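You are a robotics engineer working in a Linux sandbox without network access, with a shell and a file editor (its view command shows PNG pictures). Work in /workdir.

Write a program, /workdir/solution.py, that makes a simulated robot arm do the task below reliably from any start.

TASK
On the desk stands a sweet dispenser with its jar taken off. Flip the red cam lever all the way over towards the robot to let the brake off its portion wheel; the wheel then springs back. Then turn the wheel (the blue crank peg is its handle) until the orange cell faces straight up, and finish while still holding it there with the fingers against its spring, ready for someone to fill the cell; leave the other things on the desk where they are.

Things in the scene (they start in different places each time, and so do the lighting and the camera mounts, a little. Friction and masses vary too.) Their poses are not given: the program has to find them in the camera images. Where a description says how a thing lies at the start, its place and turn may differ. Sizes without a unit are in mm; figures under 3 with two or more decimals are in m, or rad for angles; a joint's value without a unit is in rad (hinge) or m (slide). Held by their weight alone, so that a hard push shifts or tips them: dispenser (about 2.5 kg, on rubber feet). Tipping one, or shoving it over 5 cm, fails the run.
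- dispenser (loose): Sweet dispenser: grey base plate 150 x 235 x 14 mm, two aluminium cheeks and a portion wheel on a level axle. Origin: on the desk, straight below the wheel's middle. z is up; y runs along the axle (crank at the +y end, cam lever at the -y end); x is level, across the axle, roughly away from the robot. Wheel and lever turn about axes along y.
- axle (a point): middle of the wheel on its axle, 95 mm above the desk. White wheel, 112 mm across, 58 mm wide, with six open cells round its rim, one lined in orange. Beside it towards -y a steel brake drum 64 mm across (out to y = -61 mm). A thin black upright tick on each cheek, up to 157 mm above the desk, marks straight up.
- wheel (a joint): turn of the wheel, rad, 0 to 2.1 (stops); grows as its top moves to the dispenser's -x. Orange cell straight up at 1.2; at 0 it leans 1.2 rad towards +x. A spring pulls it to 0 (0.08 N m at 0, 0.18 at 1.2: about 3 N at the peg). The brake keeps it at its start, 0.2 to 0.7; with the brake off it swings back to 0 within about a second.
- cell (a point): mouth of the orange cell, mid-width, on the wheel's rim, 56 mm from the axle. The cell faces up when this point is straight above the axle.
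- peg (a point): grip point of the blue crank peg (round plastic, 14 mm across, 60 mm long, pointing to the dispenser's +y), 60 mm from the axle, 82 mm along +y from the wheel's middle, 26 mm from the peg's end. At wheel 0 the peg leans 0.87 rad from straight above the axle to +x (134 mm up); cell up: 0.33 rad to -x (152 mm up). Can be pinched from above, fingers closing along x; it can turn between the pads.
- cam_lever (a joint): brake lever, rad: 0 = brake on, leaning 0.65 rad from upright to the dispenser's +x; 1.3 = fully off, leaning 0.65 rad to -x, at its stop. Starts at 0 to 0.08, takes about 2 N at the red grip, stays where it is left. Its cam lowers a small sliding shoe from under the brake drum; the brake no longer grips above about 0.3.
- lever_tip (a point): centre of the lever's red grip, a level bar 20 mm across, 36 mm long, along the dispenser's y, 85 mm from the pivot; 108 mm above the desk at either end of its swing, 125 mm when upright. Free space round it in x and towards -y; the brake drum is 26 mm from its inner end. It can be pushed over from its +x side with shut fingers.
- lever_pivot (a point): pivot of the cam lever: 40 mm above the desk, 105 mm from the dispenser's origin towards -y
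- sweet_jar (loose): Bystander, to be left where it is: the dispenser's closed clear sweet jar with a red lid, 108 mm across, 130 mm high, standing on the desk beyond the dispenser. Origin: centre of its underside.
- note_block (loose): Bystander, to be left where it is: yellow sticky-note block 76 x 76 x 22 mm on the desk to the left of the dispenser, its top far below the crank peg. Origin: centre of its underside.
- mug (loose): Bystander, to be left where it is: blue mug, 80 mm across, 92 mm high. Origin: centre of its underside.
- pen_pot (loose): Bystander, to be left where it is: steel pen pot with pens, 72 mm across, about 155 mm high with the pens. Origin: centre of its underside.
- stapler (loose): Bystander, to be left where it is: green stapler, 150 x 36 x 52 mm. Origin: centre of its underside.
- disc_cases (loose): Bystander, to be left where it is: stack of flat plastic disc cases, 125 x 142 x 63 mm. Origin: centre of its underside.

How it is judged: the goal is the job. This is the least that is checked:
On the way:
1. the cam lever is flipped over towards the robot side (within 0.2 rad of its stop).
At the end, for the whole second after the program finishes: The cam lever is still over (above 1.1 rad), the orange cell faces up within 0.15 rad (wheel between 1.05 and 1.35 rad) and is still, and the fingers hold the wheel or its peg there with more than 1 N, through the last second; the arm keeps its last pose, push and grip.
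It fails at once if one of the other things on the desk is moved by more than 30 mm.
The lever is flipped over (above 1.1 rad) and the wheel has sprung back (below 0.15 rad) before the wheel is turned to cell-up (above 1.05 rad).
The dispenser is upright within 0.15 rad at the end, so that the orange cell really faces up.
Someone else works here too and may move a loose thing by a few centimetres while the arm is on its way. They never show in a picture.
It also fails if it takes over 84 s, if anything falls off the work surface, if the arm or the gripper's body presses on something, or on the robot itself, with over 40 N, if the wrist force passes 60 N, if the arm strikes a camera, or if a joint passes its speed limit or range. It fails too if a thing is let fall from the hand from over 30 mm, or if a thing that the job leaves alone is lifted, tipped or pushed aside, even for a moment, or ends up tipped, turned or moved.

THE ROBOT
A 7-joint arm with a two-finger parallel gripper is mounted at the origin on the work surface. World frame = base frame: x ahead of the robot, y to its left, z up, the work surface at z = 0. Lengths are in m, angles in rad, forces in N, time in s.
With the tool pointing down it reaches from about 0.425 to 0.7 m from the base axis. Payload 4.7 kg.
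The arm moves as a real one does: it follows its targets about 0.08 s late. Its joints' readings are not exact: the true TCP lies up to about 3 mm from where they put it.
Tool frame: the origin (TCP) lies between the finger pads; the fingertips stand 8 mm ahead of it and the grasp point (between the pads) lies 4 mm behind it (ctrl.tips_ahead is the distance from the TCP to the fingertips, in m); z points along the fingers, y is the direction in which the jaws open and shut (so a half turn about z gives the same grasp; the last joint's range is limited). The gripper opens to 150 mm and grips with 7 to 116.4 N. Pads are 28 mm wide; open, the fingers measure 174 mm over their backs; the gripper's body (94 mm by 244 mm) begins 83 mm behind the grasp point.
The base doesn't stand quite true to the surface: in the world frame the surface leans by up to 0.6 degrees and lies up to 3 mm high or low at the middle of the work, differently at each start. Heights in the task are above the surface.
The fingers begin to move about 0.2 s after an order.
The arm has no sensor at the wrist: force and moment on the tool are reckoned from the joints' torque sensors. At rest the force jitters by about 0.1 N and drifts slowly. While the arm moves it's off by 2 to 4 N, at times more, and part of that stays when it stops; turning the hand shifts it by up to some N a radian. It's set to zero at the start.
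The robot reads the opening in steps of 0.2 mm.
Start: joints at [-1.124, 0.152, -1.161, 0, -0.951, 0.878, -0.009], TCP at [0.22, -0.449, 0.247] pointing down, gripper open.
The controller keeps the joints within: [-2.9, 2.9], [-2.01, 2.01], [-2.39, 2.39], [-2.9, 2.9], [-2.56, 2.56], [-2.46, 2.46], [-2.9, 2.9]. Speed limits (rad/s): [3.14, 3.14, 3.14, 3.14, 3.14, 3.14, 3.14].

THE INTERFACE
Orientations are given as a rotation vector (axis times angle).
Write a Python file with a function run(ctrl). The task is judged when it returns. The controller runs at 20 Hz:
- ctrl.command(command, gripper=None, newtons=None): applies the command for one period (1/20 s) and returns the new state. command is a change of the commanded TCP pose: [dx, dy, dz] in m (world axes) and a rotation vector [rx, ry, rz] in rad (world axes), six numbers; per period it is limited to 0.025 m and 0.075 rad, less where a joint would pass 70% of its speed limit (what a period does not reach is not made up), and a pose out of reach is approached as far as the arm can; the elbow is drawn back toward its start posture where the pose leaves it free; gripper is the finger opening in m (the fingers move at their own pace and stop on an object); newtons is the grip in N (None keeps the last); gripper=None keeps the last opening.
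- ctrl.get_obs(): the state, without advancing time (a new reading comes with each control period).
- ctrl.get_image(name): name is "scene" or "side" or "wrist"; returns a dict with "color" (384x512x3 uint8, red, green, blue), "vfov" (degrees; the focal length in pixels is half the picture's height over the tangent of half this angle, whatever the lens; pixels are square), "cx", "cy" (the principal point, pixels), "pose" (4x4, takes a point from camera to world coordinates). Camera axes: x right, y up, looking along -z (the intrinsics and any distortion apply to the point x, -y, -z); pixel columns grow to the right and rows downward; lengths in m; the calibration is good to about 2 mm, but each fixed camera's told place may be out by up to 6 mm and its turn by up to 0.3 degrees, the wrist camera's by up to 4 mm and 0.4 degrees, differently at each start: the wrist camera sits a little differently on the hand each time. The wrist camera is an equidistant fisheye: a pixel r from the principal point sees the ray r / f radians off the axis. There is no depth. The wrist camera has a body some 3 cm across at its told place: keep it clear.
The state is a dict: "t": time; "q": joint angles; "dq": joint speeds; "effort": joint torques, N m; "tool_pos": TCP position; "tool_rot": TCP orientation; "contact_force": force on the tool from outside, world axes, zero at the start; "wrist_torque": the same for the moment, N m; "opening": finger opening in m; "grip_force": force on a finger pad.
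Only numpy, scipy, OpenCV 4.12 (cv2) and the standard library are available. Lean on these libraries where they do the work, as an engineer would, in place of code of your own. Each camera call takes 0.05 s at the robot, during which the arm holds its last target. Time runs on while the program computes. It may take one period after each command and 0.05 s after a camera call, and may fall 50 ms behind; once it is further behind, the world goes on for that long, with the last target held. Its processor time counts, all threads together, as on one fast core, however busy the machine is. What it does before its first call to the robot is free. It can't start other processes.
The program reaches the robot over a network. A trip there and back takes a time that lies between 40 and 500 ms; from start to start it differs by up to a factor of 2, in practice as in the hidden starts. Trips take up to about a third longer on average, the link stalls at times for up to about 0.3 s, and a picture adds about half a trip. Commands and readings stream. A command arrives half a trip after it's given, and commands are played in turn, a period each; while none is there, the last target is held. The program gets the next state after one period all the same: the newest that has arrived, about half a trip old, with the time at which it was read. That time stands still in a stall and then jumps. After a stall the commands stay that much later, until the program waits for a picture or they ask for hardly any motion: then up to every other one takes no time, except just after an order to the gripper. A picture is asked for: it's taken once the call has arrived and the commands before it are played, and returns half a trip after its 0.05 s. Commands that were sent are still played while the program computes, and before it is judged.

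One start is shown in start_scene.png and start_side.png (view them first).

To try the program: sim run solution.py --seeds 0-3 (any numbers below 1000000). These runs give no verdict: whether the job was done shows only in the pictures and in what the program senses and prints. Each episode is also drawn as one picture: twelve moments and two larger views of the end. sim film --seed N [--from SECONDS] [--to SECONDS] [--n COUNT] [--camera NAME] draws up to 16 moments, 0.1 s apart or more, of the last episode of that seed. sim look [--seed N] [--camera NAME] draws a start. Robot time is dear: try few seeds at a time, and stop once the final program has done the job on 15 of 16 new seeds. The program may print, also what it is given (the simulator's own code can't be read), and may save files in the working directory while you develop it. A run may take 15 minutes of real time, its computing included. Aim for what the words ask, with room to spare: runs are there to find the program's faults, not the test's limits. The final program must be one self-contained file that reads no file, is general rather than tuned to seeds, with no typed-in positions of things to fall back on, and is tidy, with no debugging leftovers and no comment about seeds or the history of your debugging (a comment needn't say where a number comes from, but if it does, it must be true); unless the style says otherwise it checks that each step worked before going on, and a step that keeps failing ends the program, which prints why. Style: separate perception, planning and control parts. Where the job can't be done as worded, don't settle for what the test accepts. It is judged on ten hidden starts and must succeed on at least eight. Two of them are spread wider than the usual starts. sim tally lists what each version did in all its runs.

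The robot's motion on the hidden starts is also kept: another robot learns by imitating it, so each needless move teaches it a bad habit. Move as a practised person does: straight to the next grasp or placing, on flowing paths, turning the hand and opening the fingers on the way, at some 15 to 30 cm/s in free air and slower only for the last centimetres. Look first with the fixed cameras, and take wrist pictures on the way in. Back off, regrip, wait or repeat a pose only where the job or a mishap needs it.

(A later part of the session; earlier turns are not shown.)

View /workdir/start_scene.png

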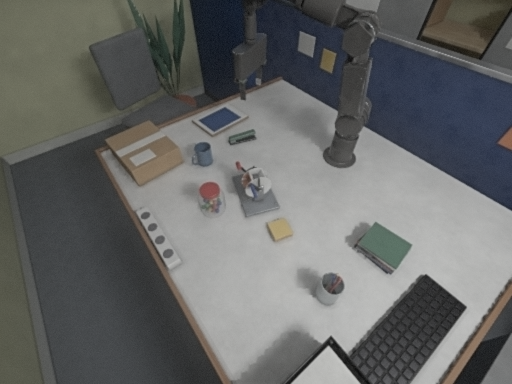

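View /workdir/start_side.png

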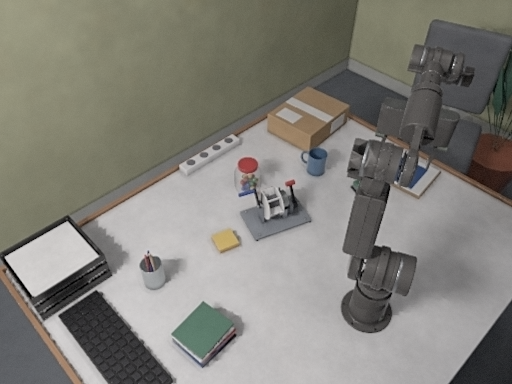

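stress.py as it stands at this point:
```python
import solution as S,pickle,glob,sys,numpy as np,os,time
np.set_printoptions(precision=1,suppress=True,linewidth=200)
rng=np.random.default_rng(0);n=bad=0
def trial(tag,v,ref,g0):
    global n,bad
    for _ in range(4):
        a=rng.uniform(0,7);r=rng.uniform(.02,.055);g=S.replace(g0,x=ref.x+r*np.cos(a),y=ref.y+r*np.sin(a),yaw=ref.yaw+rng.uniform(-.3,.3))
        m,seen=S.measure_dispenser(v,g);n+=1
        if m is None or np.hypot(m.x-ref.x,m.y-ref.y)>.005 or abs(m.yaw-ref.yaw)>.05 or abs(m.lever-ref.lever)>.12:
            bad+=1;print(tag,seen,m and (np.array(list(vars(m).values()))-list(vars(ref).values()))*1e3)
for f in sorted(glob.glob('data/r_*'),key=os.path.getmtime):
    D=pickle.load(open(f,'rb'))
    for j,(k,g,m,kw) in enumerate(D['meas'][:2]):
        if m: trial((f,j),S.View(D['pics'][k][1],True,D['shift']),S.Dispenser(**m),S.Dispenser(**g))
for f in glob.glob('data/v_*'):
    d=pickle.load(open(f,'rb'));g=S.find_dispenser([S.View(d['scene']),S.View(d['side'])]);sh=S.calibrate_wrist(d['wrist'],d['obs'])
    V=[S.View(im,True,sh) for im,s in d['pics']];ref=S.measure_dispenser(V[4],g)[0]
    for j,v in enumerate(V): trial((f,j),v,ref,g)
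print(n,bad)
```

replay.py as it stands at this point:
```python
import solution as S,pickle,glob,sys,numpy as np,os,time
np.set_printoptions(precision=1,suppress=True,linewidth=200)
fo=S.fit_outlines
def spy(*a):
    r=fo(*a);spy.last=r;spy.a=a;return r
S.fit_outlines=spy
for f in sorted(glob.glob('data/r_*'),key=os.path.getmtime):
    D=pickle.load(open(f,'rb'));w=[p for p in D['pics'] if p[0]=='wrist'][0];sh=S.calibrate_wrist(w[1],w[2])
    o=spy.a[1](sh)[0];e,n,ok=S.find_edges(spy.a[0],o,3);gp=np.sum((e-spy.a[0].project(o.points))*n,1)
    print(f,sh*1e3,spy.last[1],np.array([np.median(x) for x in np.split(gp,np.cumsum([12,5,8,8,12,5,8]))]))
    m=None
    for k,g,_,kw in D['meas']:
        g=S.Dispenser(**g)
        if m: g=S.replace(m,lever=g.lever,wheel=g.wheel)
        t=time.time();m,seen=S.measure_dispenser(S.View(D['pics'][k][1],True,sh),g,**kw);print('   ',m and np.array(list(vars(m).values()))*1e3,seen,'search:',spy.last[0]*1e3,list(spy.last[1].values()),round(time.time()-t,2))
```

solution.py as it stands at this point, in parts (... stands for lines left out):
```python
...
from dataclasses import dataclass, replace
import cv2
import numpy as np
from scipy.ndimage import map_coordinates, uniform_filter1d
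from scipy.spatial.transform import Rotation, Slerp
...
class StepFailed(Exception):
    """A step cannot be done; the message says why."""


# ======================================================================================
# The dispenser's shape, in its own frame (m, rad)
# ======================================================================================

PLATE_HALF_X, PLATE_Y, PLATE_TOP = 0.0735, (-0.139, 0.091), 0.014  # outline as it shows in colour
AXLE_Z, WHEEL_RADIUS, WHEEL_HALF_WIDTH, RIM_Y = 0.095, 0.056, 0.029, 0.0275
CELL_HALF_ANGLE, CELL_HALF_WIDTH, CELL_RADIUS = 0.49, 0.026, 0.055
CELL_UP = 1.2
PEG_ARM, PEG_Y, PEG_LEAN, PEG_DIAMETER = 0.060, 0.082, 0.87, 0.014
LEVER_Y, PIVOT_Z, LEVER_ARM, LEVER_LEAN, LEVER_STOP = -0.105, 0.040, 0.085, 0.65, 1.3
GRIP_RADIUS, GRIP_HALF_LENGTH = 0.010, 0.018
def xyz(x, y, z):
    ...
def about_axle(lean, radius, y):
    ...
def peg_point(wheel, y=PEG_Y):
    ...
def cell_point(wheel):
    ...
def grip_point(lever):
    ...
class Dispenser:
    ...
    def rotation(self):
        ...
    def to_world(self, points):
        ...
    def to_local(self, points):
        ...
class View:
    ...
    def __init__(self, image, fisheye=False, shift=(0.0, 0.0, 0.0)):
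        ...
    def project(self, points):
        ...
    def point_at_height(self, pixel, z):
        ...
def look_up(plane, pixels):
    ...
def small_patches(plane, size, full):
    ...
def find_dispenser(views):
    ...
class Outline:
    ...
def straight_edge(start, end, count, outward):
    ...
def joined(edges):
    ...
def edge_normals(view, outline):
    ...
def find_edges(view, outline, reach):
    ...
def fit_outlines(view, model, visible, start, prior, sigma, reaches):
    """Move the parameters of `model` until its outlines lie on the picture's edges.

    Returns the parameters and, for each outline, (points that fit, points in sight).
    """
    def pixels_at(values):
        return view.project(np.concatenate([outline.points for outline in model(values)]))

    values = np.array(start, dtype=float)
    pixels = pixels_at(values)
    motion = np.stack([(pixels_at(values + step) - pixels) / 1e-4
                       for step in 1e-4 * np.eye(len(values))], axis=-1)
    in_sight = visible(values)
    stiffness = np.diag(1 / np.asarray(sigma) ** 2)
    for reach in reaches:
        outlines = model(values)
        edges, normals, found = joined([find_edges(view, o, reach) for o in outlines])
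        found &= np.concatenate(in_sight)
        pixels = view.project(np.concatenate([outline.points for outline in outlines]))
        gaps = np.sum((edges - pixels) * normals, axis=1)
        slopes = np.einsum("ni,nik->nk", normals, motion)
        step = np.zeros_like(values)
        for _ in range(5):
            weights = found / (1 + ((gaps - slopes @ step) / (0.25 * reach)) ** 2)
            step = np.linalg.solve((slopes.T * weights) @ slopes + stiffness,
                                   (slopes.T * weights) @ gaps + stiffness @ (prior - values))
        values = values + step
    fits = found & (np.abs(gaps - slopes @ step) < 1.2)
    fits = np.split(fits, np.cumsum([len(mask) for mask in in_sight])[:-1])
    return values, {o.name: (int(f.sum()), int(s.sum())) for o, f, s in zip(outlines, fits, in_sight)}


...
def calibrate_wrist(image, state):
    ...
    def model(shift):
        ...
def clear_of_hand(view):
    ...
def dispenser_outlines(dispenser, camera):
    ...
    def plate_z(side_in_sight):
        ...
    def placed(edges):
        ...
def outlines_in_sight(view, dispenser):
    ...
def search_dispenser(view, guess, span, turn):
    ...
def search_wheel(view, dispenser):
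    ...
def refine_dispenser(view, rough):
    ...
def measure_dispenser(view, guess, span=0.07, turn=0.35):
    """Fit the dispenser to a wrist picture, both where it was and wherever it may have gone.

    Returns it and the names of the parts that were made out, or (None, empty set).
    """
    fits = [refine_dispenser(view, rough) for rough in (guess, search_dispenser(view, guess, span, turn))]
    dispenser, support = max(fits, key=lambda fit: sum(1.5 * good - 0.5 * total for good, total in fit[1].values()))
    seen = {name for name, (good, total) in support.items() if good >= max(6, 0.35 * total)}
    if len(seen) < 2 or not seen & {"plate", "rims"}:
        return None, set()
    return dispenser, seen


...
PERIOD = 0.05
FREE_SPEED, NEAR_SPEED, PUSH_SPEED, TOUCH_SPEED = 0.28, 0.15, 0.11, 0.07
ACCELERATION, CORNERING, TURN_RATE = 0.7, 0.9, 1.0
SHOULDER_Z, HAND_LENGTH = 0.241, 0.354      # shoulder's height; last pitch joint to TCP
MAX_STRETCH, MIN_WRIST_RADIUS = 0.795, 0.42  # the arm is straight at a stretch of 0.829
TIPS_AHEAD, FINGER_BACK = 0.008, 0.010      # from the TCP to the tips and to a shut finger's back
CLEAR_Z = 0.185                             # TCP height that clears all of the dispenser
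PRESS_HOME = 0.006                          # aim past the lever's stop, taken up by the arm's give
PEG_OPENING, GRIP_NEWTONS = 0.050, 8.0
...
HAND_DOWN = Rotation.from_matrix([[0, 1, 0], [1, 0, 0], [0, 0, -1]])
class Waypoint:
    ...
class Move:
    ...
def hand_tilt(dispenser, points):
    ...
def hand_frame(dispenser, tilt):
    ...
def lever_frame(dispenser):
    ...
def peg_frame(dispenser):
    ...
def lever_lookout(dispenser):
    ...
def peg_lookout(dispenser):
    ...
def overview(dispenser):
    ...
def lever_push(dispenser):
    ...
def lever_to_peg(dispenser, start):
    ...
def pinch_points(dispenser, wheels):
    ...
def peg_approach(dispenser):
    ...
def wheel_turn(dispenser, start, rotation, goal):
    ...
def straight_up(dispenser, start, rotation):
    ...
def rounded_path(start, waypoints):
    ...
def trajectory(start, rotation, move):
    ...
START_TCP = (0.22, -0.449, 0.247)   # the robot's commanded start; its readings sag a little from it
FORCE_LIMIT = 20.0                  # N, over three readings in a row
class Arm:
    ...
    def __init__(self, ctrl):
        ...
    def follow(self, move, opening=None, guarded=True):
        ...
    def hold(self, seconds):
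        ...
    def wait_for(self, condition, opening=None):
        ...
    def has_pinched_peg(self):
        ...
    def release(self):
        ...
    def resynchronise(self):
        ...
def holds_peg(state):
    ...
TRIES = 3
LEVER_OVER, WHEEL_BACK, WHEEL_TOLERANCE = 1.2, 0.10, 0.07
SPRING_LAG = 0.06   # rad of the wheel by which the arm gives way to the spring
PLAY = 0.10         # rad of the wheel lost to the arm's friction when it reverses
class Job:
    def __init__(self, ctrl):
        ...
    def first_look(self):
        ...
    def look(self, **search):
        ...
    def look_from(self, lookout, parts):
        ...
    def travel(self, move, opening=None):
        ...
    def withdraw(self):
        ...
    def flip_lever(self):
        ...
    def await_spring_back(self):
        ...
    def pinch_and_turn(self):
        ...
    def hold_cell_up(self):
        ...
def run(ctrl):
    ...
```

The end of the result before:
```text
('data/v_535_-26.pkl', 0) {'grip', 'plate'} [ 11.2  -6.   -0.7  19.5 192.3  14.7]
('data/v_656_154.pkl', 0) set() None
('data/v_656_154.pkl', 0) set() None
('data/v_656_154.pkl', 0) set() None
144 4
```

```bash
cd /workdir; python3 - <<'E'
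s=open('solution.py').read()
s=s.replace('''    seen = {name for name, (good, total) in support.items() if good >= max(6, 0.35 * total)}
    if len(seen) < 2 or not seen & {"plate", "rims"}:
        return None, set()
    return dispenser, seen
''','''    needed = {"plate": 10, "rims": 14, "grip": 14, "cell": 6}
    seen = {name for name, (good, total) in support.items() if good >= max(needed[name], 0.35 * total)}
    return (dispenser, seen) if seen & {"plate", "rims"} else (None, set())
''')
open('solution.py','w').write(s)
E
OMP_NUM_THREADS=1 python3 stress.py
mk(){ cat solution.py rec.py > $1; cat >> $1 <<E

def _off(d,x,y,a=0):
    p=d.to_world(np.array([x,y,0.]));return replace(d,x=p[0],y=p[1],yaw=d.yaw+a)
$2
E
}
mk fA.py "_f2=find_dispenser
def find_dispenser(v): return _off(_f2(v),-.04,-.02,.15)"
mk fB.py "_l=lever_push;_n=[0]
def lever_push(d):
    _n[0]+=1;return _l(_off(d,.025,0) if _n[0]==1 else d)
_p=peg_approach;_m=[0]
def peg_approach(d):
    _m[0]+=1;return _p(_off(d,0,.05) if _m[0]==1 else d)"
mk fC.py "_f2=find_dispenser
def find_dispenser(v): return _off(_f2(v),.035,.035,-.15)
SPRING_LAG=.19"
sim run fA.py --seeds 12; sim run fB.py --seeds 13; sim run fC.py --seeds 14
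```

```text
('data/v_535_-26.pkl', 0) {'plate'} [ 11.2  -6.   -0.7  19.5 192.3  14.7]
('data/v_656_154.pkl', 0) {'plate'} [   0.5   -0.4    1.3   -3.7  179.  -111.3]
('data/v_656_154.pkl', 0) {'plate'} [   0.4   -0.4    1.3   -3.6  179.  -111.3]
144 3
seed 12: ran (15.0 s, 0.42 s of it while the program computed)
  peaks (forces smoothed over 0.04 s; joint_speed as a share of its limit): {'wrist_N': 9.14, 'joint_speed': 0.3}
  printed:
    coarse [577.2, 106.6, 0.0, -400.0, 40.0, 400.0]
    shift [0.9 1.9 1.7] {'fingers': (55, 66)}
    meas 4.47 [572.6, 103.8, -0.2, -397.0, 38.0, 400.0] [(37, 37), (0, 3), (5, 9), (0, 0)]
    meas 5.59 [571.4, 106.8, 1.1, -371.2, 35.8, 267.4] [(13, 37), (17, 20), (28, 28), (4, 4)]
    meas 10.26 [573.9, 105.8, 3.2, -401.1, 1309.6, 12.8] [(44, 54), (33, 40), (28, 28), (20, 20)]
    meas 13.51 [572.8, 105.9, 3.1, -403.1, 1338.6, 1158.5] [(31, 33), (23, 40), (4, 4), (20, 20)]
    Done: lever at 1.31 rad, wheel held at 1.16 rad.
    end err [ 3.7 -1.5  2.5] F [2.  0.9 8.7] 0.013838 8.0
seed 12 drawn, picture: /workdir/pics/film_19_12.png
1 run
seed 13: ran (23.59 s, 0.68 s of it while the program computed)
  peaks (forces smoothed over 0.04 s; joint_speed as a share of its limit): {'wrist_N': 20.62, 'joint_speed': 0.4}
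  printed:
    coarse [587.3, 0.4, 0.0, -220.0, 40.0, 200.0]
    shift [-1.7  1.2  0.1] {'fingers': (65, 66)}
    meas 4.15 [592.5, 2.2, 1.0, -196.5, 96.0, 209.1] [(27, 37), (16, 18), (28, 28), (1, 1)]
    meas 8.69 [590.1, 2.5, 1.3, -208.7, 1014.8, -82.0] [(45, 54), (35, 40), (24, 24), (10, 20)]
    The lever is only at 1.01 rad.
    meas 10.35 [593.5, 1.5, 2.8, -229.5, 1024.8, -5.3] [(18, 27), (20, 20), (28, 28), (4, 5)]
    meas 14.39 [587.3, 2.2, 1.9, -224.4, 1265.3, -74.4] [(45, 55), (36, 40), (28, 28), (10, 20)]
    The peg is not in the hand.
    meas 18.69 [587.2, 2.1, 1.7, -229.3, 1255.6, -75.6] [(45, 54), (29, 33), (28, 28), (10, 20)]
    meas 22.12 [589.1, 2.2, 3.4, -227.5, 1318.7, 1169.6] [(11, 20), (30, 40), (4, 4), (20, 20)]
    Done: lever at 1.27 rad, wheel held at 1.17 rad.
    end err [ 6.4 -0.6 -1.4] F [6.8 1.4 9.3] 0.013838 8.0
seed 13 drawn, picture: /workdir/pics/film_20_13.png
1 run
seed 14: ran (15.99 s, 0.41 s of it while the program computed)
  peaks (forces smoothed over 0.04 s; joint_speed as a share of its limit): {'wrist_N': 10.18, 'joint_speed': 0.24}
  printed:
    coarse [534.6, 28.6, 0.0, 480.0, 40.0, 600.0]
    shift [-0.3 -0.2 -1.1] {'fingers': (62, 66)}
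    meas 4.44 [529.4, 25.4, 1.1, 519.0, 46.7, 486.2] [(32, 58), (32, 34), (28, 28), (20, 20)]
    meas 9.1 [527.8, 24.9, 2.2, 499.3, 1298.9, 4.7] [(43, 58), (36, 40), (28, 28), (20, 20)]
    meas 12.28 [527.7, 24.6, 0.7, 505.3, 1314.1, 1296.4] [(23, 32), (31, 40), (6, 6), (20, 20)]
    meas 13.46 [527.7, 24.7, 0.8, 503.2, 1305.3, 1280.5] [(20, 32), (32, 40), (6, 6), (20, 20)]
    meas 14.52 [527.2, 24.5, 1.3, 496.0, 1290.8, 1193.5] [(15, 23), (32, 40), (6, 6), (20, 20)]
    Done: lever at 1.30 rad, wheel held at 1.19 rad.
    end err [-5.3 -3.9 -0.6] F [ 0.2 -0.6  6.7] 0.013838 8.0
seed 14 drawn, picture: /workdir/pics/film_21_14.png
1 run
```

```bash
cd /workdir; cat > an3.py <<'E'
import solution as S,pickle,glob,sys,numpy as np,os,viz,warnings
warnings.simplefilter('ignore')
np.set_printoptions(precision=1,suppress=True,linewidth=220,floatmode='fixed')
R={0:[],1:[],2:[]}
for f in sorted(glob.glob('data/r_*'),key=os.path.getmtime)[2:]:
    D=pickle.load(open(f,'rb'))
    for k,g,m,kw in D['meas']:
        if not m: continue
        d=S.Dispenser(**m);j=2 if kw else int(d.lever>1.1);v=S.View(D['pics'][k][1],True,D['shift']);st=viz.overlay(S,D['pics'][k][1],v,d,K=1)[1]
        R[j].append(np.concatenate([[np.nanmedian(x) for x in np.split(st[k],c)] for k,c in (('plate',[28,56,74]),('rims',[20]),('grip',[10,14,24]),('cell',[10]))]))
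print('plate -x +x -y +y | rims | grip | cell')
for j in R: print(j,np.nanmean(R[j],0),np.nanstd(R[j],0))
print(np.array(R[0]))
f=[f for f in glob.glob('data/r_*587_0.pkl')][0];D=pickle.load(open(f,'rb'));d=S.Dispenser(**D['meas'][1][2])
for i,(c,g,s) in enumerate(D['log']):
    if np.linalg.norm(s['contact_force'])>13: print(i,s['t'],d.to_local(s['tool_pos'])*1e3,d.rotation.inv().apply(s['contact_force']),s['opening'])
E
python3 an3.py
```

```text
plate -x +x -y +y | rims | grip | cell
0 [-0.5 -1.3  0.7 -0.3 -0.1  0.1  0.0 -0.4  0.0  0.6  0.1  0.0] [0.4 0.8 0.6 0.0 0.2 0.1 0.2 0.4 0.2 0.4 0.3 0.1]
1 [-0.8 -0.3  0.4 -0.2  0.1  0.1 -0.1 -0.1 -0.1  0.1 -0.1  0.9] [0.6 0.3 0.4 0.7 0.4 0.1 0.1 0.3 0.2 0.3 0.1 0.8]
2 [-0.2 -1.7  nan  nan  0.3  0.2 -0.2  nan  0.2  0.5  0.1  0.1] [0.2 0.8 nan nan 0.3 0.1 0.1 nan 0.2 0.6 0.1 0.1]
[[-0.1 -2.0  1.3  nan -0.2  nan  0.2 -0.0  0.2  0.5  0.2  0.1]
 [-0.3 -2.3  0.1  nan  0.0  nan  0.0 -1.1  0.0  1.1  nan  nan]
 [-0.4 -1.3  0.2  nan  0.1  nan  0.3 -0.4  0.2  1.0 -0.1 -0.2]
 [-0.1 -1.6  0.9  nan  0.0  nan -0.2 -0.8  0.0  0.6  0.2  0.2]
 [-0.2  nan  0.5  nan -0.5  nan  0.2 -0.0  0.2  0.2  0.9  0.2]
 [-0.3 -1.5  0.2  nan -0.0  nan  0.2 -0.2  0.2  0.7  0.0 -0.0]
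 [-0.4 -1.9  0.7  nan -0.1  nan -0.2 -0.5 -0.3  0.3  nan  nan]
 [-0.2 -0.8  1.0  nan -0.1  nan  0.0 -0.8 -0.0  0.9  0.1  0.2]
 [ 0.0 -2.3  0.2  nan -0.2  nan -0.2  0.1 -0.5  0.5  0.1  nan]
 [-0.4 -2.0  0.5  nan -0.1  nan  0.1 -1.4  0.1  1.4 -0.6 -0.1]
 [ 0.0 -0.1  0.0  nan  nan  nan  0.1  nan  0.0  nan  nan  nan]
 [-0.7 -0.8  2.0  nan -0.5  nan -0.0 -0.2  0.0 -0.2  nan  0.0]
 [-0.2  nan  0.6  nan -0.1  nan -0.1 -0.1  0.1  0.4  0.0  nan]
 [-1.4 -0.1  0.7 -0.3  0.1  0.3 -0.1  nan -0.1  0.3 -0.0  nan]
 [-1.2 -0.8  0.9  nan -0.3  nan -0.2 -0.7 -0.2  0.1  0.0 -0.2]
 [-1.3 -0.0  2.0  nan -0.1  0.0  0.1  0.2  0.0  0.8  0.1  0.1]]
89 6.1583 [  48.0 -107.3  128.8] [10.8  1.8 14.9] 0.000561
90 6.225 [  42.4 -107.3  129.8] [10.7  1.1 19.6] 0.000561
91 6.275 [  38.2 -107.2  130.0] [11.6  3.0 17.7] 0.000561
344 21.1167 [ 11.6  81.8 151.5] [8.5 5.6 9.0] 0.013838
345 21.175 [  5.5  81.9 152.3] [ 9.5  3.3 10.4] 0.013838
346 21.2083 [  1.8  81.9 152.2] [8.8 4.5 8.7] 0.013838
```

```bash
cd /workdir; sed -i 's/= 0.0735, (-0.139, 0.091), 0.014/= 0.0724, (-0.140, 0.091), 0.014/; s/np.abs(gaps - slopes @ step) < 1.2/np.abs(gaps - slopes @ step) < 1.5/' solution.py; OMP_NUM_THREADS=1 python3 replay.py | grep -v ^data | sed 's/{.*search: \[[^]]*\]//' ; cat solution.py
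```

```text
    [ 547.1  -25.     0.4 -430.3   89.7  600. ]  [(36, 36), (7, 9), (18, 18), (0, 0)] 0.14
    [ 549.5  -26.2    0.7 -451.  1314.8    5.1]  [(53, 54), (33, 35), (28, 28), (20, 20)] 0.15
    [ 547.8  -25.6    2.1 -450.2 1361.5 1145.8]  [(19, 19), (28, 32), (3, 6), (20, 20)] 0.05
    [ 547.9  -25.4    2.2 -450.7 1352.9 1185.7]  [(19, 19), (25, 30), (3, 4), (20, 20)] 0.05
    [651.5 151.3  -0.2 138.    8.5 290.1]  [(37, 37), (14, 18), (22, 22), (0, 2)] 0.14
    [ 654.5  151.6   -1.9  133.8 1306.1  -12.3]  [(44, 54), (39, 40), (24, 28), (20, 20)] 0.12
    [ 652.4  151.1   -0.1  132.4 1337.7 1095.1]  [(28, 29), (34, 40), (4, 4), (20, 20)] 0.05
    [ 652.8  151.1    0.4  128.2 1337.4 1107.6]  [(22, 23), (32, 40), (4, 4), (20, 20)] 0.05
    [ 652.6  151.2    0.2  130.3 1331.2 1190.4]  [(31, 34), (32, 40), (4, 4), (20, 20)] 0.05
    [ 652.1  151.2    0.5  132.6 1334.  1181.8]  [(33, 34), (32, 40), (4, 4), (20, 20)] 0.05
    [ 652.3  151.2    0.4  130.5 1334.5 1187. ]  [(34, 34), (32, 40), (4, 4), (20, 20)] 0.05
    [548.4  34.8   2.9  14.5  32.7 462.7]  [(36, 37), (20, 20), (28, 28), (7, 7)] 0.13
    [ 548.5   34.7    3.1   14.2 1290.6  -35.7]  [(57, 57), (36, 40), (28, 28), (10, 20)] 0.13
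    [ 548.1   34.6    4.7   11.6 1343.7 1122.7]  [(20, 20), (33, 40), (4, 4), (20, 20)] 0.05
    [492.5  -4.   -1.9 321.2  62.1  60. ]  [(35, 37), (18, 19), (21, 21), (0, 2)] 0.13
    [ 490.7   -4.7   -1.4  313.9 1312.4   24.4]  [(54, 56), (35, 40), (28, 28), (20, 20)] 0.13
    [ 489.5   -5.5   -0.6  318.2 1363.7 1200. ]  [(28, 28), (32, 40), (4, 4), (20, 20)] 0.06
    [540.9  20.   -1.7  34.9  30.2 211.4]  [(37, 37), (19, 20), (28, 28), (7, 9)] 0.13
    [ 540.5   18.5   -0.2   33.8 1308.3   -1.4]  [(49, 57), (37, 40), (28, 28), (20, 20)] 0.13
    [ 538.7   18.3    1.3   34.3 1354.4 1270.4]  [(20, 20), (36, 40), (4, 4), (20, 20)] 0.05
    [ 538.7   18.2    1.4   34.5 1357.1 1240.3]  [(20, 20), (39, 40), (4, 4), (20, 20)] 0.05
    [550.2  33.6   0.4 -44.1  64.3 484.4]  [(35, 37), (20, 20), (28, 28), (7, 7)] 0.13
    [ 548.5   33.2    0.4  -46.1 1289.3  -25.4]  [(51, 53), (38, 40), (28, 28), (10, 20)] 0.13
    [ 548.2   32.7    1.5  -44.4 1279.8 1278.5]  [(31, 32), (25, 31), (4, 6), (20, 20)] 0.05
    [ 548.1   32.8    1.5  -43.9 1279.  1259.8]  [(19, 19), (23, 31), (3, 6), (20, 20)] 0.05
    [ 548.2   32.9    1.5  -45.7 1280.2 1239.8]  [(19, 19), (21, 31), (4, 6), (20, 20)] 0.05
    [ 547.9   32.7    1.8  -43.4 1276.7 1140.1]  [(20, 20), (22, 30), (2, 6), (20, 20)] 0.05
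    [ 521.4   78.2    3.4 -264.8   56.6  611.6]  [(35, 37), (17, 20), (28, 28), (3, 4)] 0.13
    [ 522.8   77.4    3.8 -290.6 1293.4  -40.2]  [(52, 55), (37, 39), (28, 28), (10, 20)] 0.13
    [ 521.6   77.9    5.4 -288.1 1332.6 1235.8]  [(24, 24), (31, 40), (3, 4), (20, 20)] 0.05
    [511.2  25.4  -0.1  57.1  82.9 346.5]  [(37, 37), (20, 20), (28, 28), (7, 7)] 0.13
    [ 511.    24.7   -0.3   45.3 1303.5    2.6]  [(52, 54), (33, 40), (28, 28), (20, 20)] 0.13
    [ 510.3   24.1    1.8   47.8 1363.3 1216.9]  [(35, 35), (28, 40), (4, 4), (20, 20)] 0.05
    [470.6 201.6   0.9 605.   25.1 270. ]  [(36, 37), (13, 13), (24, 24), (0, 0)] 0.13
    [ 470.1  200.6    0.7  597.7 1279.1  -51.4]  [(54, 56), (36, 40), (28, 28), (10, 20)] 0.13
    [ 470.   200.     2.3  593.3 1336.6 1164.2]  [(20, 20), (31, 40), (3, 4), (20, 20)] 0.05
    [584.2 -39.9   2.4 471.8  68.  507.4]  [(39, 39), (20, 20), (28, 28), (12, 12)] 0.13
    [ 581.9  -40.6    2.   454.7 1304.4  -11.5]  [(55, 58), (40, 40), (28, 28), (20, 20)] 0.12
    [ 580.3  -41.     2.6  453.3 1332.3 1231.6]  [(24, 24), (38, 40), (4, 4), (20, 20)] 0.05
    [ 520.1  -69.9    1.  -305.7   19.1  412.2]  [(38, 38), (18, 18), (24, 24), (2, 2)] 0.12
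    [ 521.1  -70.8    2.2 -322.4 1299.9  -11.3]  [(53, 53), (39, 40), (28, 28), (20, 20)] 0.12
    [ 519.8  -70.1    3.4 -317.8 1281.1 1161.7]  [(30, 31), (37, 40), (6, 6), (20, 20)] 0.05
    [554.3  83.6   0.5 -10.8  82.3 264.2]  [(37, 37), (20, 20), (26, 28), (7, 7)] 0.12
    [ 553.7   84.    -0.7  -13.8 1295.    -2.3]  [(54, 54), (36, 40), (28, 28), (20, 20)] 0.13
    [ 552.7   83.7   -0.3  -10.9 1276.3 1142. ]  [(20, 20), (36, 40), (3, 6), (20, 20)] 0.05
    [ 572.6  104.9    1.5 -391.5   36.9  400. ]  [(37, 37), (1, 2), (3, 7), (0, 0)] 0.13
    [ 571.9  105.4    4.  -374.6   37.3  291.9]  [(31, 36), (19, 20), (28, 28), (3, 3)] 0.13
    [ 574.1  105.9    4.4 -397.  1314.9   15.7]  [(53, 54), (35, 40), (28, 28), (20, 20)] 0.12
    [ 572.4  106.2    4.1 -398.  1353.4 1150.8]  [(19, 20), (30, 40), (4, 4), (20, 20)] 0.05
    [ 591.9    2.9    0.3 -205.8   77.   197. ]  [(35, 37), (19, 19), (28, 28), (1, 1)] 0.12
    [ 591.     2.3    1.3 -206.9 1030.2  -57.7]  [(53, 55), (37, 40), (24, 24), (10, 20)] 0.12
    [ 593.2    1.8    2.3 -224.4 1032.1   -6.9]  [(26, 26), (20, 20), (28, 28), (8, 8)] 0.12
    [ 588.1    2.     2.2 -223.4 1281.1  -53.1]  [(54, 55), (36, 40), (28, 28), (10, 20)] 0.13
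    [ 588.     2.     1.8 -224.5 1279.9  -54. ]  [(54, 55), (29, 32), (28, 28), (10, 20)] 0.13
    [ 588.1    2.5    3.4 -227.6 1310.7 1145.2]  [(18, 19), (30, 40), (4, 4), (20, 20)] 0.06
    [530.6  25.2   2.4 521.9  58.8 498.1]  [(54, 58), (31, 34), (28, 28), (20, 20)] 0.13
    [ 527.9   25.1    2.4  503.  1308.2    7.9]  [(49, 56), (36, 40), (28, 28), (20, 20)] 0.13
    [ 527.2   24.5    1.4  503.  1299.5 1288.6]  [(26, 32), (34, 40), (6, 6), (20, 20)] 0.05
    [ 527.    24.4    1.7  505.3 1355.  1265.9]  [(22, 24), (35, 40), (4, 4), (20, 20)] 0.05
    [ 527.2   24.5    1.9  501.2 1296.7 1194. ]  [(18, 20), (33, 40), (6, 6), (20, 20)] 0.05
"""Sweet dispenser: flip the brake lever, then hold the wheel with its orange cell up.

Perception  finds the dispenser with the fixed cameras and fits its outline to wrist pictures.
Planning    turns a dispenser pose into hand paths and times them.
Control     streams the paths, watches the force and works the gripper.
The task sequence at the end joins the three and checks each step.
"""
from dataclasses import dataclass, replace

import cv2
import numpy as np
from scipy.ndimage import map_coordinates, uniform_filter1d
from scipy.spatial.transform import Rotation, Slerp

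cv2.setNumThreads(1)


class StepFailed(Exception):
    """A step cannot be done; the message says why."""


# ======================================================================================
# The dispenser's shape, in its own frame (m, rad)
# ======================================================================================

PLATE_HALF_X, PLATE_Y, PLATE_TOP = 0.0724, (-0.140, 0.091), 0.014  # outline as it shows in colour
AXLE_Z, WHEEL_RADIUS, WHEEL_HALF_WIDTH, RIM_Y = 0.095, 0.056, 0.029, 0.0275
CELL_HALF_ANGLE, CELL_HALF_WIDTH, CELL_RADIUS = 0.49, 0.026, 0.055
CELL_UP = 1.2
PEG_ARM, PEG_Y, PEG_LEAN, PEG_DIAMETER = 0.060, 0.082, 0.87, 0.014
LEVER_Y, PIVOT_Z, LEVER_ARM, LEVER_LEAN, LEVER_STOP = -0.105, 0.040, 0.085, 0.65, 1.3
GRIP_RADIUS, GRIP_HALF_LENGTH = 0.010, 0.018


def xyz(x, y, z):
    return np.stack(np.broadcast_arrays(x, y, z), axis=-1).astype(float)


def about_axle(lean, radius, y):
    """Point at `radius` from the axle, leaning `lean` from upright towards +x."""
    return xyz(radius * np.sin(lean), y, AXLE_Z + radius * np.cos(lean))


def peg_point(wheel, y=PEG_Y):
    return about_axle(PEG_LEAN - wheel, PEG_ARM, y)


def cell_point(wheel):
    return about_axle(CELL_UP - wheel, CELL_RADIUS * np.cos(CELL_HALF_ANGLE), 0.0)


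def grip_point(lever):
    lean = LEVER_LEAN - lever
    return xyz(LEVER_ARM * np.sin(lean), LEVER_Y, PIVOT_Z + LEVER_ARM * np.cos(lean))


@dataclass(frozen=True)
class Dispenser:
    """Where the dispenser stands and how its two joints are turned."""
    x: float
    y: float
    z: float
    yaw: float
    lever: float
    wheel: float

    @property
    def rotation(self):
        return Rotation.from_rotvec([0.0, 0.0, self.yaw])

    def to_world(self, points):
        return points @ self.rotation.as_matrix().T + [self.x, self.y, self.z]

    def to_local(self, points):
        return (points - np.array([self.x, self.y, self.z])) @ self.rotation.as_matrix()


# ======================================================================================
# Perception
# ======================================================================================

class View:
    """One calibrated picture and the colour channels that the parts stand out in."""

    def __init__(self, image, fisheye=False, shift=(0.0, 0.0, 0.0)):
        pose = np.array(image["pose"], dtype=float)
        self.axes = pose[:3, :3] * [1, -1, -1]
        self.place = pose[:3, 3] + self.axes @ np.asarray(shift)
        self.height, self.width = image["color"].shape[:2]
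        self.focal = self.height / 2 / np.tan(np.radians(image["vfov"]) / 2)
        self.centre = np.array([image["cx"], image["cy"]])
        self.fisheye = fisheye
        r, g, b = cv2.split(cv2.GaussianBlur(image["color"].astype(np.float32), (0, 0), 0.8))
        total = r + g + b + 30
        self.channel = {
            "light": np.log(total),
            "warm": (r - g) / 255,
            "tint": np.clip((b - r) / total, -0.12, 0.12),
            "red": (r - g - np.abs(g - b)) / total,
            "orange": np.minimum(r - g, 2 * (g - b)) / total,
            "blue": (b - np.maximum(r, g)) / total,
        }

    def project(self, points):
        p = (points - self.place) @ self.axes
        if self.fisheye:
            off_axis = np.hypot(p[..., 0], p[..., 1]) + 1e-9
            scale = np.arctan2(off_axis, p[..., 2]) / off_axis
        else:
            scale = 1 / p[..., 2]
        return self.centre + self.focal * p[..., :2] * scale[..., None]

    def point_at_height(self, pixel, z):
        """Where a pixel of a fixed (pinhole) camera meets the level plane at height z."""
        ray = self.axes @ np.append((pixel - self.centre) / self.focal, 1.0)
        return self.place + ray * (z - self.place[2]) / ray[2]


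def look_up(plane, pixels):
    """Values of an image plane at the nearest pixels, zero outside it."""
    padded = np.pad(plane, 1)
    columns = np.clip(pixels[..., 0] + 1.5, 0, padded.shape[1] - 1).astype(np.intp)
    rows = np.clip(pixels[..., 1] + 1.5, 0, padded.shape[0] - 1).astype(np.intp)
    return padded[rows, columns]


def small_patches(plane, size, full):
    """0..1 map of the patches narrower than `size` pixels that stand out by `full`."""
    patches = cv2.morphologyEx(plane, cv2.MORPH_TOPHAT, np.ones((size, size), np.uint8))
    return np.clip(patches / full, 0, 1)


# ---- first look, with the fixed cameras

def find_dispenser(views):
    """Rough pose: the one that puts grip, peg and cell on their colours in every view."""
    slack = np.ones((3, 3), np.uint8)
    maps = []
    for view in views:
        patches = (small_patches(view.channel["red"], 11, 0.14),
                   small_patches(view.channel["blue"], 11, 0.10),
                   small_patches(view.channel["orange"], 21, 0.12))
        maps.append([cv2.GaussianBlur(cv2.dilate(p, slack), (0, 0), 1.5) for p in patches])

    lever = 0.04
    grip = grip_point(lever)
    seen = []
    for view, (red, _, _) in zip(views, maps):
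        count, _, _, centres = cv2.connectedComponentsWithStats((red > 0.45).astype(np.uint8))
        seen.append([view.point_at_height(c, grip[2]) for c in centres[1:count]])
    pairs = [(a + b) / 2 for a in seen[0] for b in seen[1] if np.linalg.norm(a - b) < 0.035]
    places = [p for p in pairs + seen[0] + seen[1] if 0.25 < np.hypot(p[0], p[1]) < 0.95]

    yaws, wheels = np.arange(-1.4, 1.41, 0.02), np.linspace(0.2, 0.7, 6)
    parts = np.concatenate([peg_point(wheels[:, None], PEG_Y + np.array([-0.026, -0.004, 0.018])),
                            cell_point(wheels[:, None])], axis=1) - grip
    turns = Rotation.from_rotvec(xyz(0, 0, yaws)).as_matrix()
    parts = np.einsum("aij,wpj->awpi", turns, parts)
    best_score, best = 0.0, None
    for place in places:
        score = 0.0
        for view, (red, blue, orange) in zip(views, maps):
            pixels = view.project(place + parts)
            score = score + (look_up(red, view.project(place))
                             + look_up(blue, pixels[:, :, :3]).mean(axis=2)
                             + 0.5 * look_up(orange, pixels[:, :, 3]))
        a, w = np.unravel_index(np.argmax(score), score.shape)
        if score[a, w] > best_score:
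            origin = place - turns[a] @ grip
            best_score = score[a, w]
            best = Dispenser(origin[0], origin[1], 0.0, yaws[a], lever, wheels[w])
    return best if best_score > 1.8 else None


# ---- fitting outlines to a picture

@dataclass
class Outline:
    """Sample points along the edges of one part.

    `channel` falls by at least `contrast` per pixel from each point towards its `outside`
    partner; for a `ridge` it falls to both sides. `along` is a neighbour on the same edge.
    """
    name: str
    channel: str
    contrast: float
    points: np.ndarray
    along: np.ndarray
    outside: np.ndarray
    ridge: bool = False


def straight_edge(start, end, count, outward):
    start, end = np.asarray(start, float), np.asarray(end, float)
    points = np.linspace(start, end, count)
    step = (end - start) / np.linalg.norm(end - start)
    return points, points + 1e-3 * step, points + 1e-3 * np.asarray(outward, float)


def joined(edges):
    return [np.concatenate(column) for column in zip(*edges)]


def edge_normals(view, outline):
    """Pixels of an outline and the unit normals that point out of the part."""
    pixels = view.project(outline.points)
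    tangents = view.project(outline.along) - pixels
    normals = tangents[:, ::-1] * [1, -1] / np.linalg.norm(tangents, axis=1, keepdims=True)
    side = np.sum(normals * (view.project(outline.outside) - pixels), axis=1, keepdims=True)
    return pixels, np.where(side < 0, -normals, normals)


def find_edges(view, outline, reach):
    """Search across an outline: returns edge pixels, normals and where an edge was found."""
    pixels, normals = edge_normals(view, outline)
    offsets = np.arange(-reach - 2, reach + 2.1, 0.5)
    line = pixels[:, None] + offsets[:, None] * normals[:, None]
    profile = map_coordinates(view.channel[outline.channel], [line[..., 1], line[..., 0]],
                              order=1, mode="nearest")
    if outline.ridge:
        response = profile[:, 4:-4] - (profile[:, :-8] + profile[:, 8:]) / 2
    else:
        response = (profile[:, 2:-6] - profile[:, 6:-2]) / 2
    rows, peak = np.arange(len(pixels)), np.argmax(response, axis=1)
    inner = np.clip(peak, 1, response.shape[1] - 2)
    before, top, after = (response[rows, inner + k] for k in (-1, 0, 1))
    found = (peak == inner) & (top > outline.contrast)
    fraction = (before - after) / np.minimum(2 * (before - 2 * top + after), -1e-9)
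    offset = offsets[4:-4][inner] + 0.5 * np.clip(fraction, -1, 1)
    return pixels + offset[:, None] * normals, normals, found


def fit_outlines(view, model, visible, start, prior, sigma, reaches):
    """Move the parameters of `model` until its outlines lie on the picture's edges.
< truncated lines 295-566 >
...t), FREE_SPEED)], rotation)


def overview(dispenser):
    """High over the wheel, where the wrist camera sees the dispenser and the desk round it."""
    point = np.array([0.0, 0.07, 0.29])
    rotation = hand_frame(dispenser, hand_tilt(dispenser, [point]))[0]
    return Move([Waypoint(dispenser.to_world(point), FREE_SPEED)], rotation)


def lever_push(dispenser):
    """Down behind the grip and along its arc, then lightly against the stop."""
    rotation, jaw, fingers = lever_frame(dispenser)
    angles = np.linspace(np.clip(dispenser.lever, 0, 1.15), LEVER_STOP, 14)
    # The grip rolls down the finger, and at the end the lever's stem leans in under the tips.
    depths = np.interp(angles, [0, LEVER_STOP], [0.014, 0.005])
    arc = grip_point(angles) + (GRIP_RADIUS + FINGER_BACK) * jaw + (depths[:, None] - TIPS_AHEAD) * fingers
    arc[-1] -= PRESS_HOME * jaw
    behind = arc[0] + 0.015 * jaw
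    waypoints = [Waypoint(dispenser.to_world(behind + 0.007 * jaw - 0.04 * fingers + [0, 0.005, 0]), FREE_SPEED, 0.03),
                 Waypoint(dispenser.to_world(behind), NEAR_SPEED, 0.010)]
    speeds = np.where((angles < angles[0] + 0.05) | (angles > LEVER_STOP - 0.05), TOUCH_SPEED, PUSH_SPEED)
    waypoints += [Waypoint(dispenser.to_world(p), v, 0.004) for p, v in zip(arc, speeds)]
    return Move(waypoints, rotation)


def lever_to_peg(dispenser, start):
    """Up off the grip and over the wheel, opening the fingers once they are above the grip."""
    here = dispenser.to_local(start)
    lookout = peg_lookout(dispenser)
    lift = [Waypoint(dispenser.to_world(here + [0.010, 0, 0.025]), NEAR_SPEED, 0.012, PEG_OPENING),
            Waypoint(dispenser.to_world(xyz(here[0] + 0.018, here[1], CLEAR_Z + 0.012)), FREE_SPEED, 0.05)]
    return Move(lift + lookout.waypoints, lookout.rotation, turn_by=2, turn_from=0)


def pinch_points(dispenser, wheels):
    """TCP places for these wheel angles. The peg starts deep in the pads and rolls towards the tips."""
    _, _, fingers = peg_frame(dispenser)
    depth = 0.008 - 0.005 * np.asarray(wheels)
    return dispenser.to_world(peg_point(wheels) + depth[..., None] * fingers)


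def peg_approach(dispenser):
    """Down round the peg. The fingers start late, so they are ordered shut just before the end."""
    rotation = peg_frame(dispenser)[0]
    pinch, back = pinch_points(dispenser, 0.0), -rotation.as_matrix()[:, 2]
    return Move([Waypoint(pinch + 0.04 * back, FREE_SPEED, 0.02), Waypoint(pinch + 0.010 * back, NEAR_SPEED, opening=0.0),
                 Waypoint(pinch, TOUCH_SPEED)], rotation)


def wheel_turn(dispenser, start, rotation, goal):
    """Carry the pinched peg from where it is now along its arc to the wheel angle `goal`."""
    arc = pinch_points(dispenser, np.linspace(dispenser.wheel, goal, 13))
    return Move([Waypoint(start + p - arc[0], PUSH_SPEED, 0.003) for p in arc[1:]], rotation)


def straight_up(dispenser, start, rotation):
    top = xyz(start[0], start[1], max(start[2] + 0.01, dispenser.z + CLEAR_Z + 0.02))
    return Move([Waypoint(top, NEAR_SPEED)], rotation)


def rounded_path(start, waypoints):
    """Evenly spaced points along a move, their speed limits and the index of each waypoint."""
    corners = [start] + [w.point for w in waypoints]
    points, limits, marks = [start], [waypoints[0].speed], []
    for k, waypoint in enumerate(waypoints):
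        before, corner = corners[k], corners[k + 1]
        entry, curve = corner, []
        if k + 1 < len(waypoints):
            legs = [before - corner, corners[k + 2] - corner]
            entry, leave = (corner + leg * min(0.5, waypoint.blend / (np.linalg.norm(leg) + 1e-9)) for leg in legs)
            u = np.linspace(0, 1, 13)[1:, None]
            curve = list((1 - u) ** 2 * entry + 2 * u * (1 - u) * corner + u ** 2 * leave)
        count = 3 + int(np.linalg.norm(entry - points[-1]) / 0.002)
        stretch = list(np.linspace(points[-1], entry, count)[1:]) + curve
        marks.append(len(points) + len(stretch) - 1 - len(curve) // 2)
        points += stretch
        limits += [waypoint.speed] * len(stretch)
    points = np.array(points)
    distance = np.append(0, np.cumsum(np.linalg.norm(np.diff(points, axis=0), axis=1) + 1e-9))
    even = np.linspace(0, distance[-1], 4 + int(distance[-1] / 0.002))
    return (np.stack([np.interp(even, distance, axis) for axis in points.T], axis=1),
            np.interp(even, distance, limits), np.searchsorted(even, distance[marks]).clip(1, len(even) - 1))


def trajectory(start, rotation, move):
    """One (position, rotation, opening order) per control period, from rest to rest."""
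    points, speed, marks = rounded_path(start, move.waypoints)
    steps = np.linalg.norm(np.diff(points, axis=0), axis=1) + 1e-9
    distance = np.append(0, np.cumsum(steps))
    turn_span = [0 if move.turn_from is None else marks[move.turn_from], marks[move.turn_by]]
    angle = (move.rotation * rotation.inv()).magnitude()
    turning = slice(turn_span[0], turn_span[1] + 1)
    speed[turning] = np.minimum(speed[turning], TURN_RATE * max(np.ptp(distance[turning]), 1e-3) / (angle + 1e-6))
    headings = np.diff(points, axis=0) / steps[:, None]
    curvature = 2 * np.linalg.norm(np.diff(headings, axis=0), axis=1) / (steps[1:] + steps[:-1])
    speed[1:-1] = np.minimum(speed[1:-1], np.sqrt(CORNERING / (curvature + 1e-6)))
    speed[[0, -1]] = 0
    for k in range(len(steps)):
        speed[k + 1] = min(speed[k + 1], np.sqrt(speed[k] ** 2 + 2 * ACCELERATION * steps[k]))
    for k in reversed(range(len(steps))):
        speed[k] = min(speed[k], np.sqrt(speed[k + 1] ** 2 + 2 * ACCELERATION * steps[k]))
    times = np.append(0, np.cumsum(2 * steps / (speed[1:] + speed[:-1])))

    ticks = np.arange(0, times[-1] + 2 * PERIOD, PERIOD)
    along = uniform_filter1d(np.interp(ticks, times, distance), 3, mode="nearest")
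    positions = np.stack([np.interp(along, distance, axis) for axis in points.T], axis=1)
    turned = uniform_filter1d(np.interp(along, distance[turn_span], [0, 1]), 3, mode="nearest")
    turned[-1] = 1
    rotations = Slerp([0, 1], Rotation.concatenate([rotation, move.rotation]))(np.clip(turned, 0, 1))
    orders = {int(np.searchsorted(ticks, times[mark])): waypoint.opening
              for mark, waypoint in zip(marks, move.waypoints) if waypoint.opening is not None}
    return [(positions[k], rotations[k], orders.get(k)) for k in range(len(ticks))]


# ======================================================================================
# Control
# ======================================================================================

START_TCP = (0.22, -0.449, 0.247)   # the robot's commanded start; its readings sag a little from it
FORCE_LIMIT = 20.0                  # N, over three readings in a row


class Arm:
    """Streams moves to the controller and keeps track of the commanded pose."""

    def __init__(self, ctrl):
        self.ctrl = ctrl
        state = ctrl.get_obs()
        self.position = np.array(START_TCP)
        heading = (Rotation.from_rotvec(state["tool_rot"]) * HAND_DOWN.inv()).as_rotvec()[2]
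        self.rotation = Rotation.from_rotvec([0, 0, heading]) * HAND_DOWN

    def follow(self, move, opening=None, guarded=True):
        """Play a move. Returns False, having stopped, if the hand meets a hard resistance."""
        resting = self.ctrl.get_obs()["contact_force"]
        pushes, read_at = [0.0] * 3, None
        for position, rotation, order in trajectory(self.position, self.rotation, move):
            change = np.append(position - self.position, (rotation * self.rotation.inv()).as_rotvec())
            state = self.ctrl.command(change, gripper=order if opening is None else opening, newtons=GRIP_NEWTONS)
            self.position, self.rotation, opening = position, rotation, None
            if state["t"] != read_at:
                pushes, read_at = pushes[1:] + [np.linalg.norm(state["contact_force"] - resting)], state["t"]
            if guarded and min(pushes) > FORCE_LIMIT:
                return False
        return True

    def hold(self, seconds):
        for _ in range(round(seconds / PERIOD)):
            self.ctrl.command(np.zeros(6))

    def wait_for(self, condition, opening=None):
        """Hold still until `condition(state)`; False if that does not come about."""
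        return any(condition(self.ctrl.command(np.zeros(6), gripper=opening if k == 0 else None))
                   for k in range(round(2.5 / PERIOD)))

    def has_pinched_peg(self):
        self.wait_for(lambda state: holds_peg(state) or state["opening"] < 0.008)
        return holds_peg(self.ctrl.get_obs())

    def release(self):
        if not self.wait_for(lambda state: state["opening"] > PEG_OPENING - 0.005, PEG_OPENING):
            raise StepFailed("the fingers do not open")

    def resynchronise(self):
        """At rest: take the measured pose as the commanded one if the two have parted."""
        if np.linalg.norm(self.ctrl.get_obs()["tool_pos"] - self.position) > 0.015:
            self.hold(0.8)
            state = self.ctrl.get_obs()
            if np.linalg.norm(state["tool_pos"] - self.position) > 0.005:
                self.position = np.array(state["tool_pos"])
                self.rotation = Rotation.from_rotvec(state["tool_rot"])


def holds_peg(state):
    return abs(state["opening"] - PEG_DIAMETER) < 0.004 and state["grip_force"] > 0.4 * GRIP_NEWTONS


# ======================================================================================
# The task
# ======================================================================================

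TRIES = 3
LEVER_OVER, WHEEL_BACK, WHEEL_TOLERANCE = 1.2, 0.10, 0.07
SPRING_LAG = 0.06   # rad of the wheel by which the arm gives way to the spring
PLAY = 0.10         # rad of the wheel lost to the arm's friction when it reverses


class Job:
    def __init__(self, ctrl):
        self.ctrl = ctrl
        self.dispenser = self.first_look()
        self.camera_shift = calibrate_wrist(ctrl.get_image("wrist"), ctrl.get_obs())
        self.arm = Arm(ctrl)

    def first_look(self):
        for _ in range(TRIES):
            dispenser = find_dispenser([View(self.ctrl.get_image(name)) for name in ("scene", "side")])
            if dispenser is not None:
                return dispenser
        raise StepFailed("the fixed cameras do not show the dispenser")

    def look(self, **search):
        """Update the dispenser from a wrist picture; returns the parts that were made out."""
        view = View(self.ctrl.get_image("wrist"), fisheye=True, shift=self.camera_shift)
        dispenser, seen = measure_dispenser(view, self.dispenser, **search)
        if dispenser is not None:
            self.dispenser = dispenser
        return seen

    def look_from(self, lookout, parts):
        """Look from where the hand is. If `parts` do not show, the dispenser has been moved:
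        find it from higher up if need be, then look again from its new `lookout`."""
        for _ in range(TRIES):
            seen = self.look()
            self.arm.resynchronise()
            if parts <= seen:
                return
            if not seen:
                self.travel(overview(self.dispenser))
                self.look(span=0.1)
            self.travel(lookout(self.dispenser))
        raise StepFailed("the wrist camera does not show the dispenser's " + " and ".join(sorted(parts)))

    def travel(self, move, opening=None):
        if not self.arm.follow(move, opening):
            raise StepFailed("the hand met something in free air")

    def withdraw(self):
        self.arm.follow(straight_up(self.dispenser, self.arm.position, self.arm.rotation), guarded=False)

    def flip_lever(self):
        """Ends above the peg with the fingers open and the lever seen to be over."""
        for _ in range(TRIES):
            self.travel(lever_lookout(self.dispenser), opening=0.0)
            self.look_from(lever_lookout, {"plate", "grip"})
            if self.arm.follow(lever_push(self.dispenser)):
                self.arm.hold(0.1)
                self.arm.follow(lever_to_peg(self.dispenser, self.arm.position), guarded=False)
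            else:
                self.withdraw()
                self.travel(peg_lookout(self.dispenser), opening=PEG_OPENING)
            self.dispenser = replace(self.dispenser, lever=LEVER_STOP, wheel=0.0)
            self.look_from(peg_lookout, {"grip", "cell"})
            if self.dispenser.lever > LEVER_OVER:
                return
            print(f"The lever is only at {self.dispenser.lever:.2f} rad.")
        raise StepFailed("the lever does not go over")

    def await_spring_back(self):
        for _ in range(TRIES):
            if self.dispenser.wheel < WHEEL_BACK:
                return
            self.arm.hold(0.5)
            self.look_from(peg_lookout, {"cell"})
        if self.dispenser.wheel >= WHEEL_BACK:
            raise StepFailed("the wheel does not spring back")

    def pinch_and_turn(self):
        """One try from above the peg; True once the cell is seen to face up, peg in hand."""
        arm = self.arm
        if not (arm.follow(peg_approach(self.dispenser)) and arm.has_pinched_peg()):
            return False
        self.dispenser = replace(self.dispenser, wheel=0.0)
        goal, direction = CELL_UP + SPRING_LAG, 1
        for _ in range(TRIES + 1):
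            if not arm.follow(wheel_turn(self.dispenser, arm.position, arm.rotation, goal)):
                return False
            arm.hold(0.3)
            self.dispenser = replace(self.dispenser, wheel=CELL_UP)
            if not any("cell" in self.look(span=0.03, turn=0.1) for _ in range(TRIES)):
                raise StepFailed("the orange cell cannot be checked; the peg is left in the hand")
            if not holds_peg(self.ctrl.get_obs()):
                return False
            error = CELL_UP - self.dispenser.wheel
            if abs(error) < WHEEL_TOLERANCE:
                return True
            reverses, direction = error * direction < 0, np.sign(error)
            goal = CELL_UP + reverses * direction * PLAY
        raise StepFailed(f"the wheel stays at {self.dispenser.wheel:.2f} rad; the peg is left in the hand")

    def hold_cell_up(self):
        for _ in range(TRIES):
            self.await_spring_back()
            if self.pinch_and_turn():
                return
            print("The peg is not in the hand.")
            self.arm.release()
            self.withdraw()
            self.travel(peg_lookout(self.dispenser))
            self.look_from(peg_lookout, {"cell"})
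        raise StepFailed("the peg cannot be pinched and turned")


def run(ctrl):
    try:
        job = Job(ctrl)
        job.flip_lever()
        lever = job.dispenser.lever
        job.hold_cell_up()
        print(f"Done: lever at {lever:.2f} rad, wheel held at {job.dispenser.wheel:.2f} rad.")
    except StepFailed as failure:
        print(f"Stopped: {failure}.")
```

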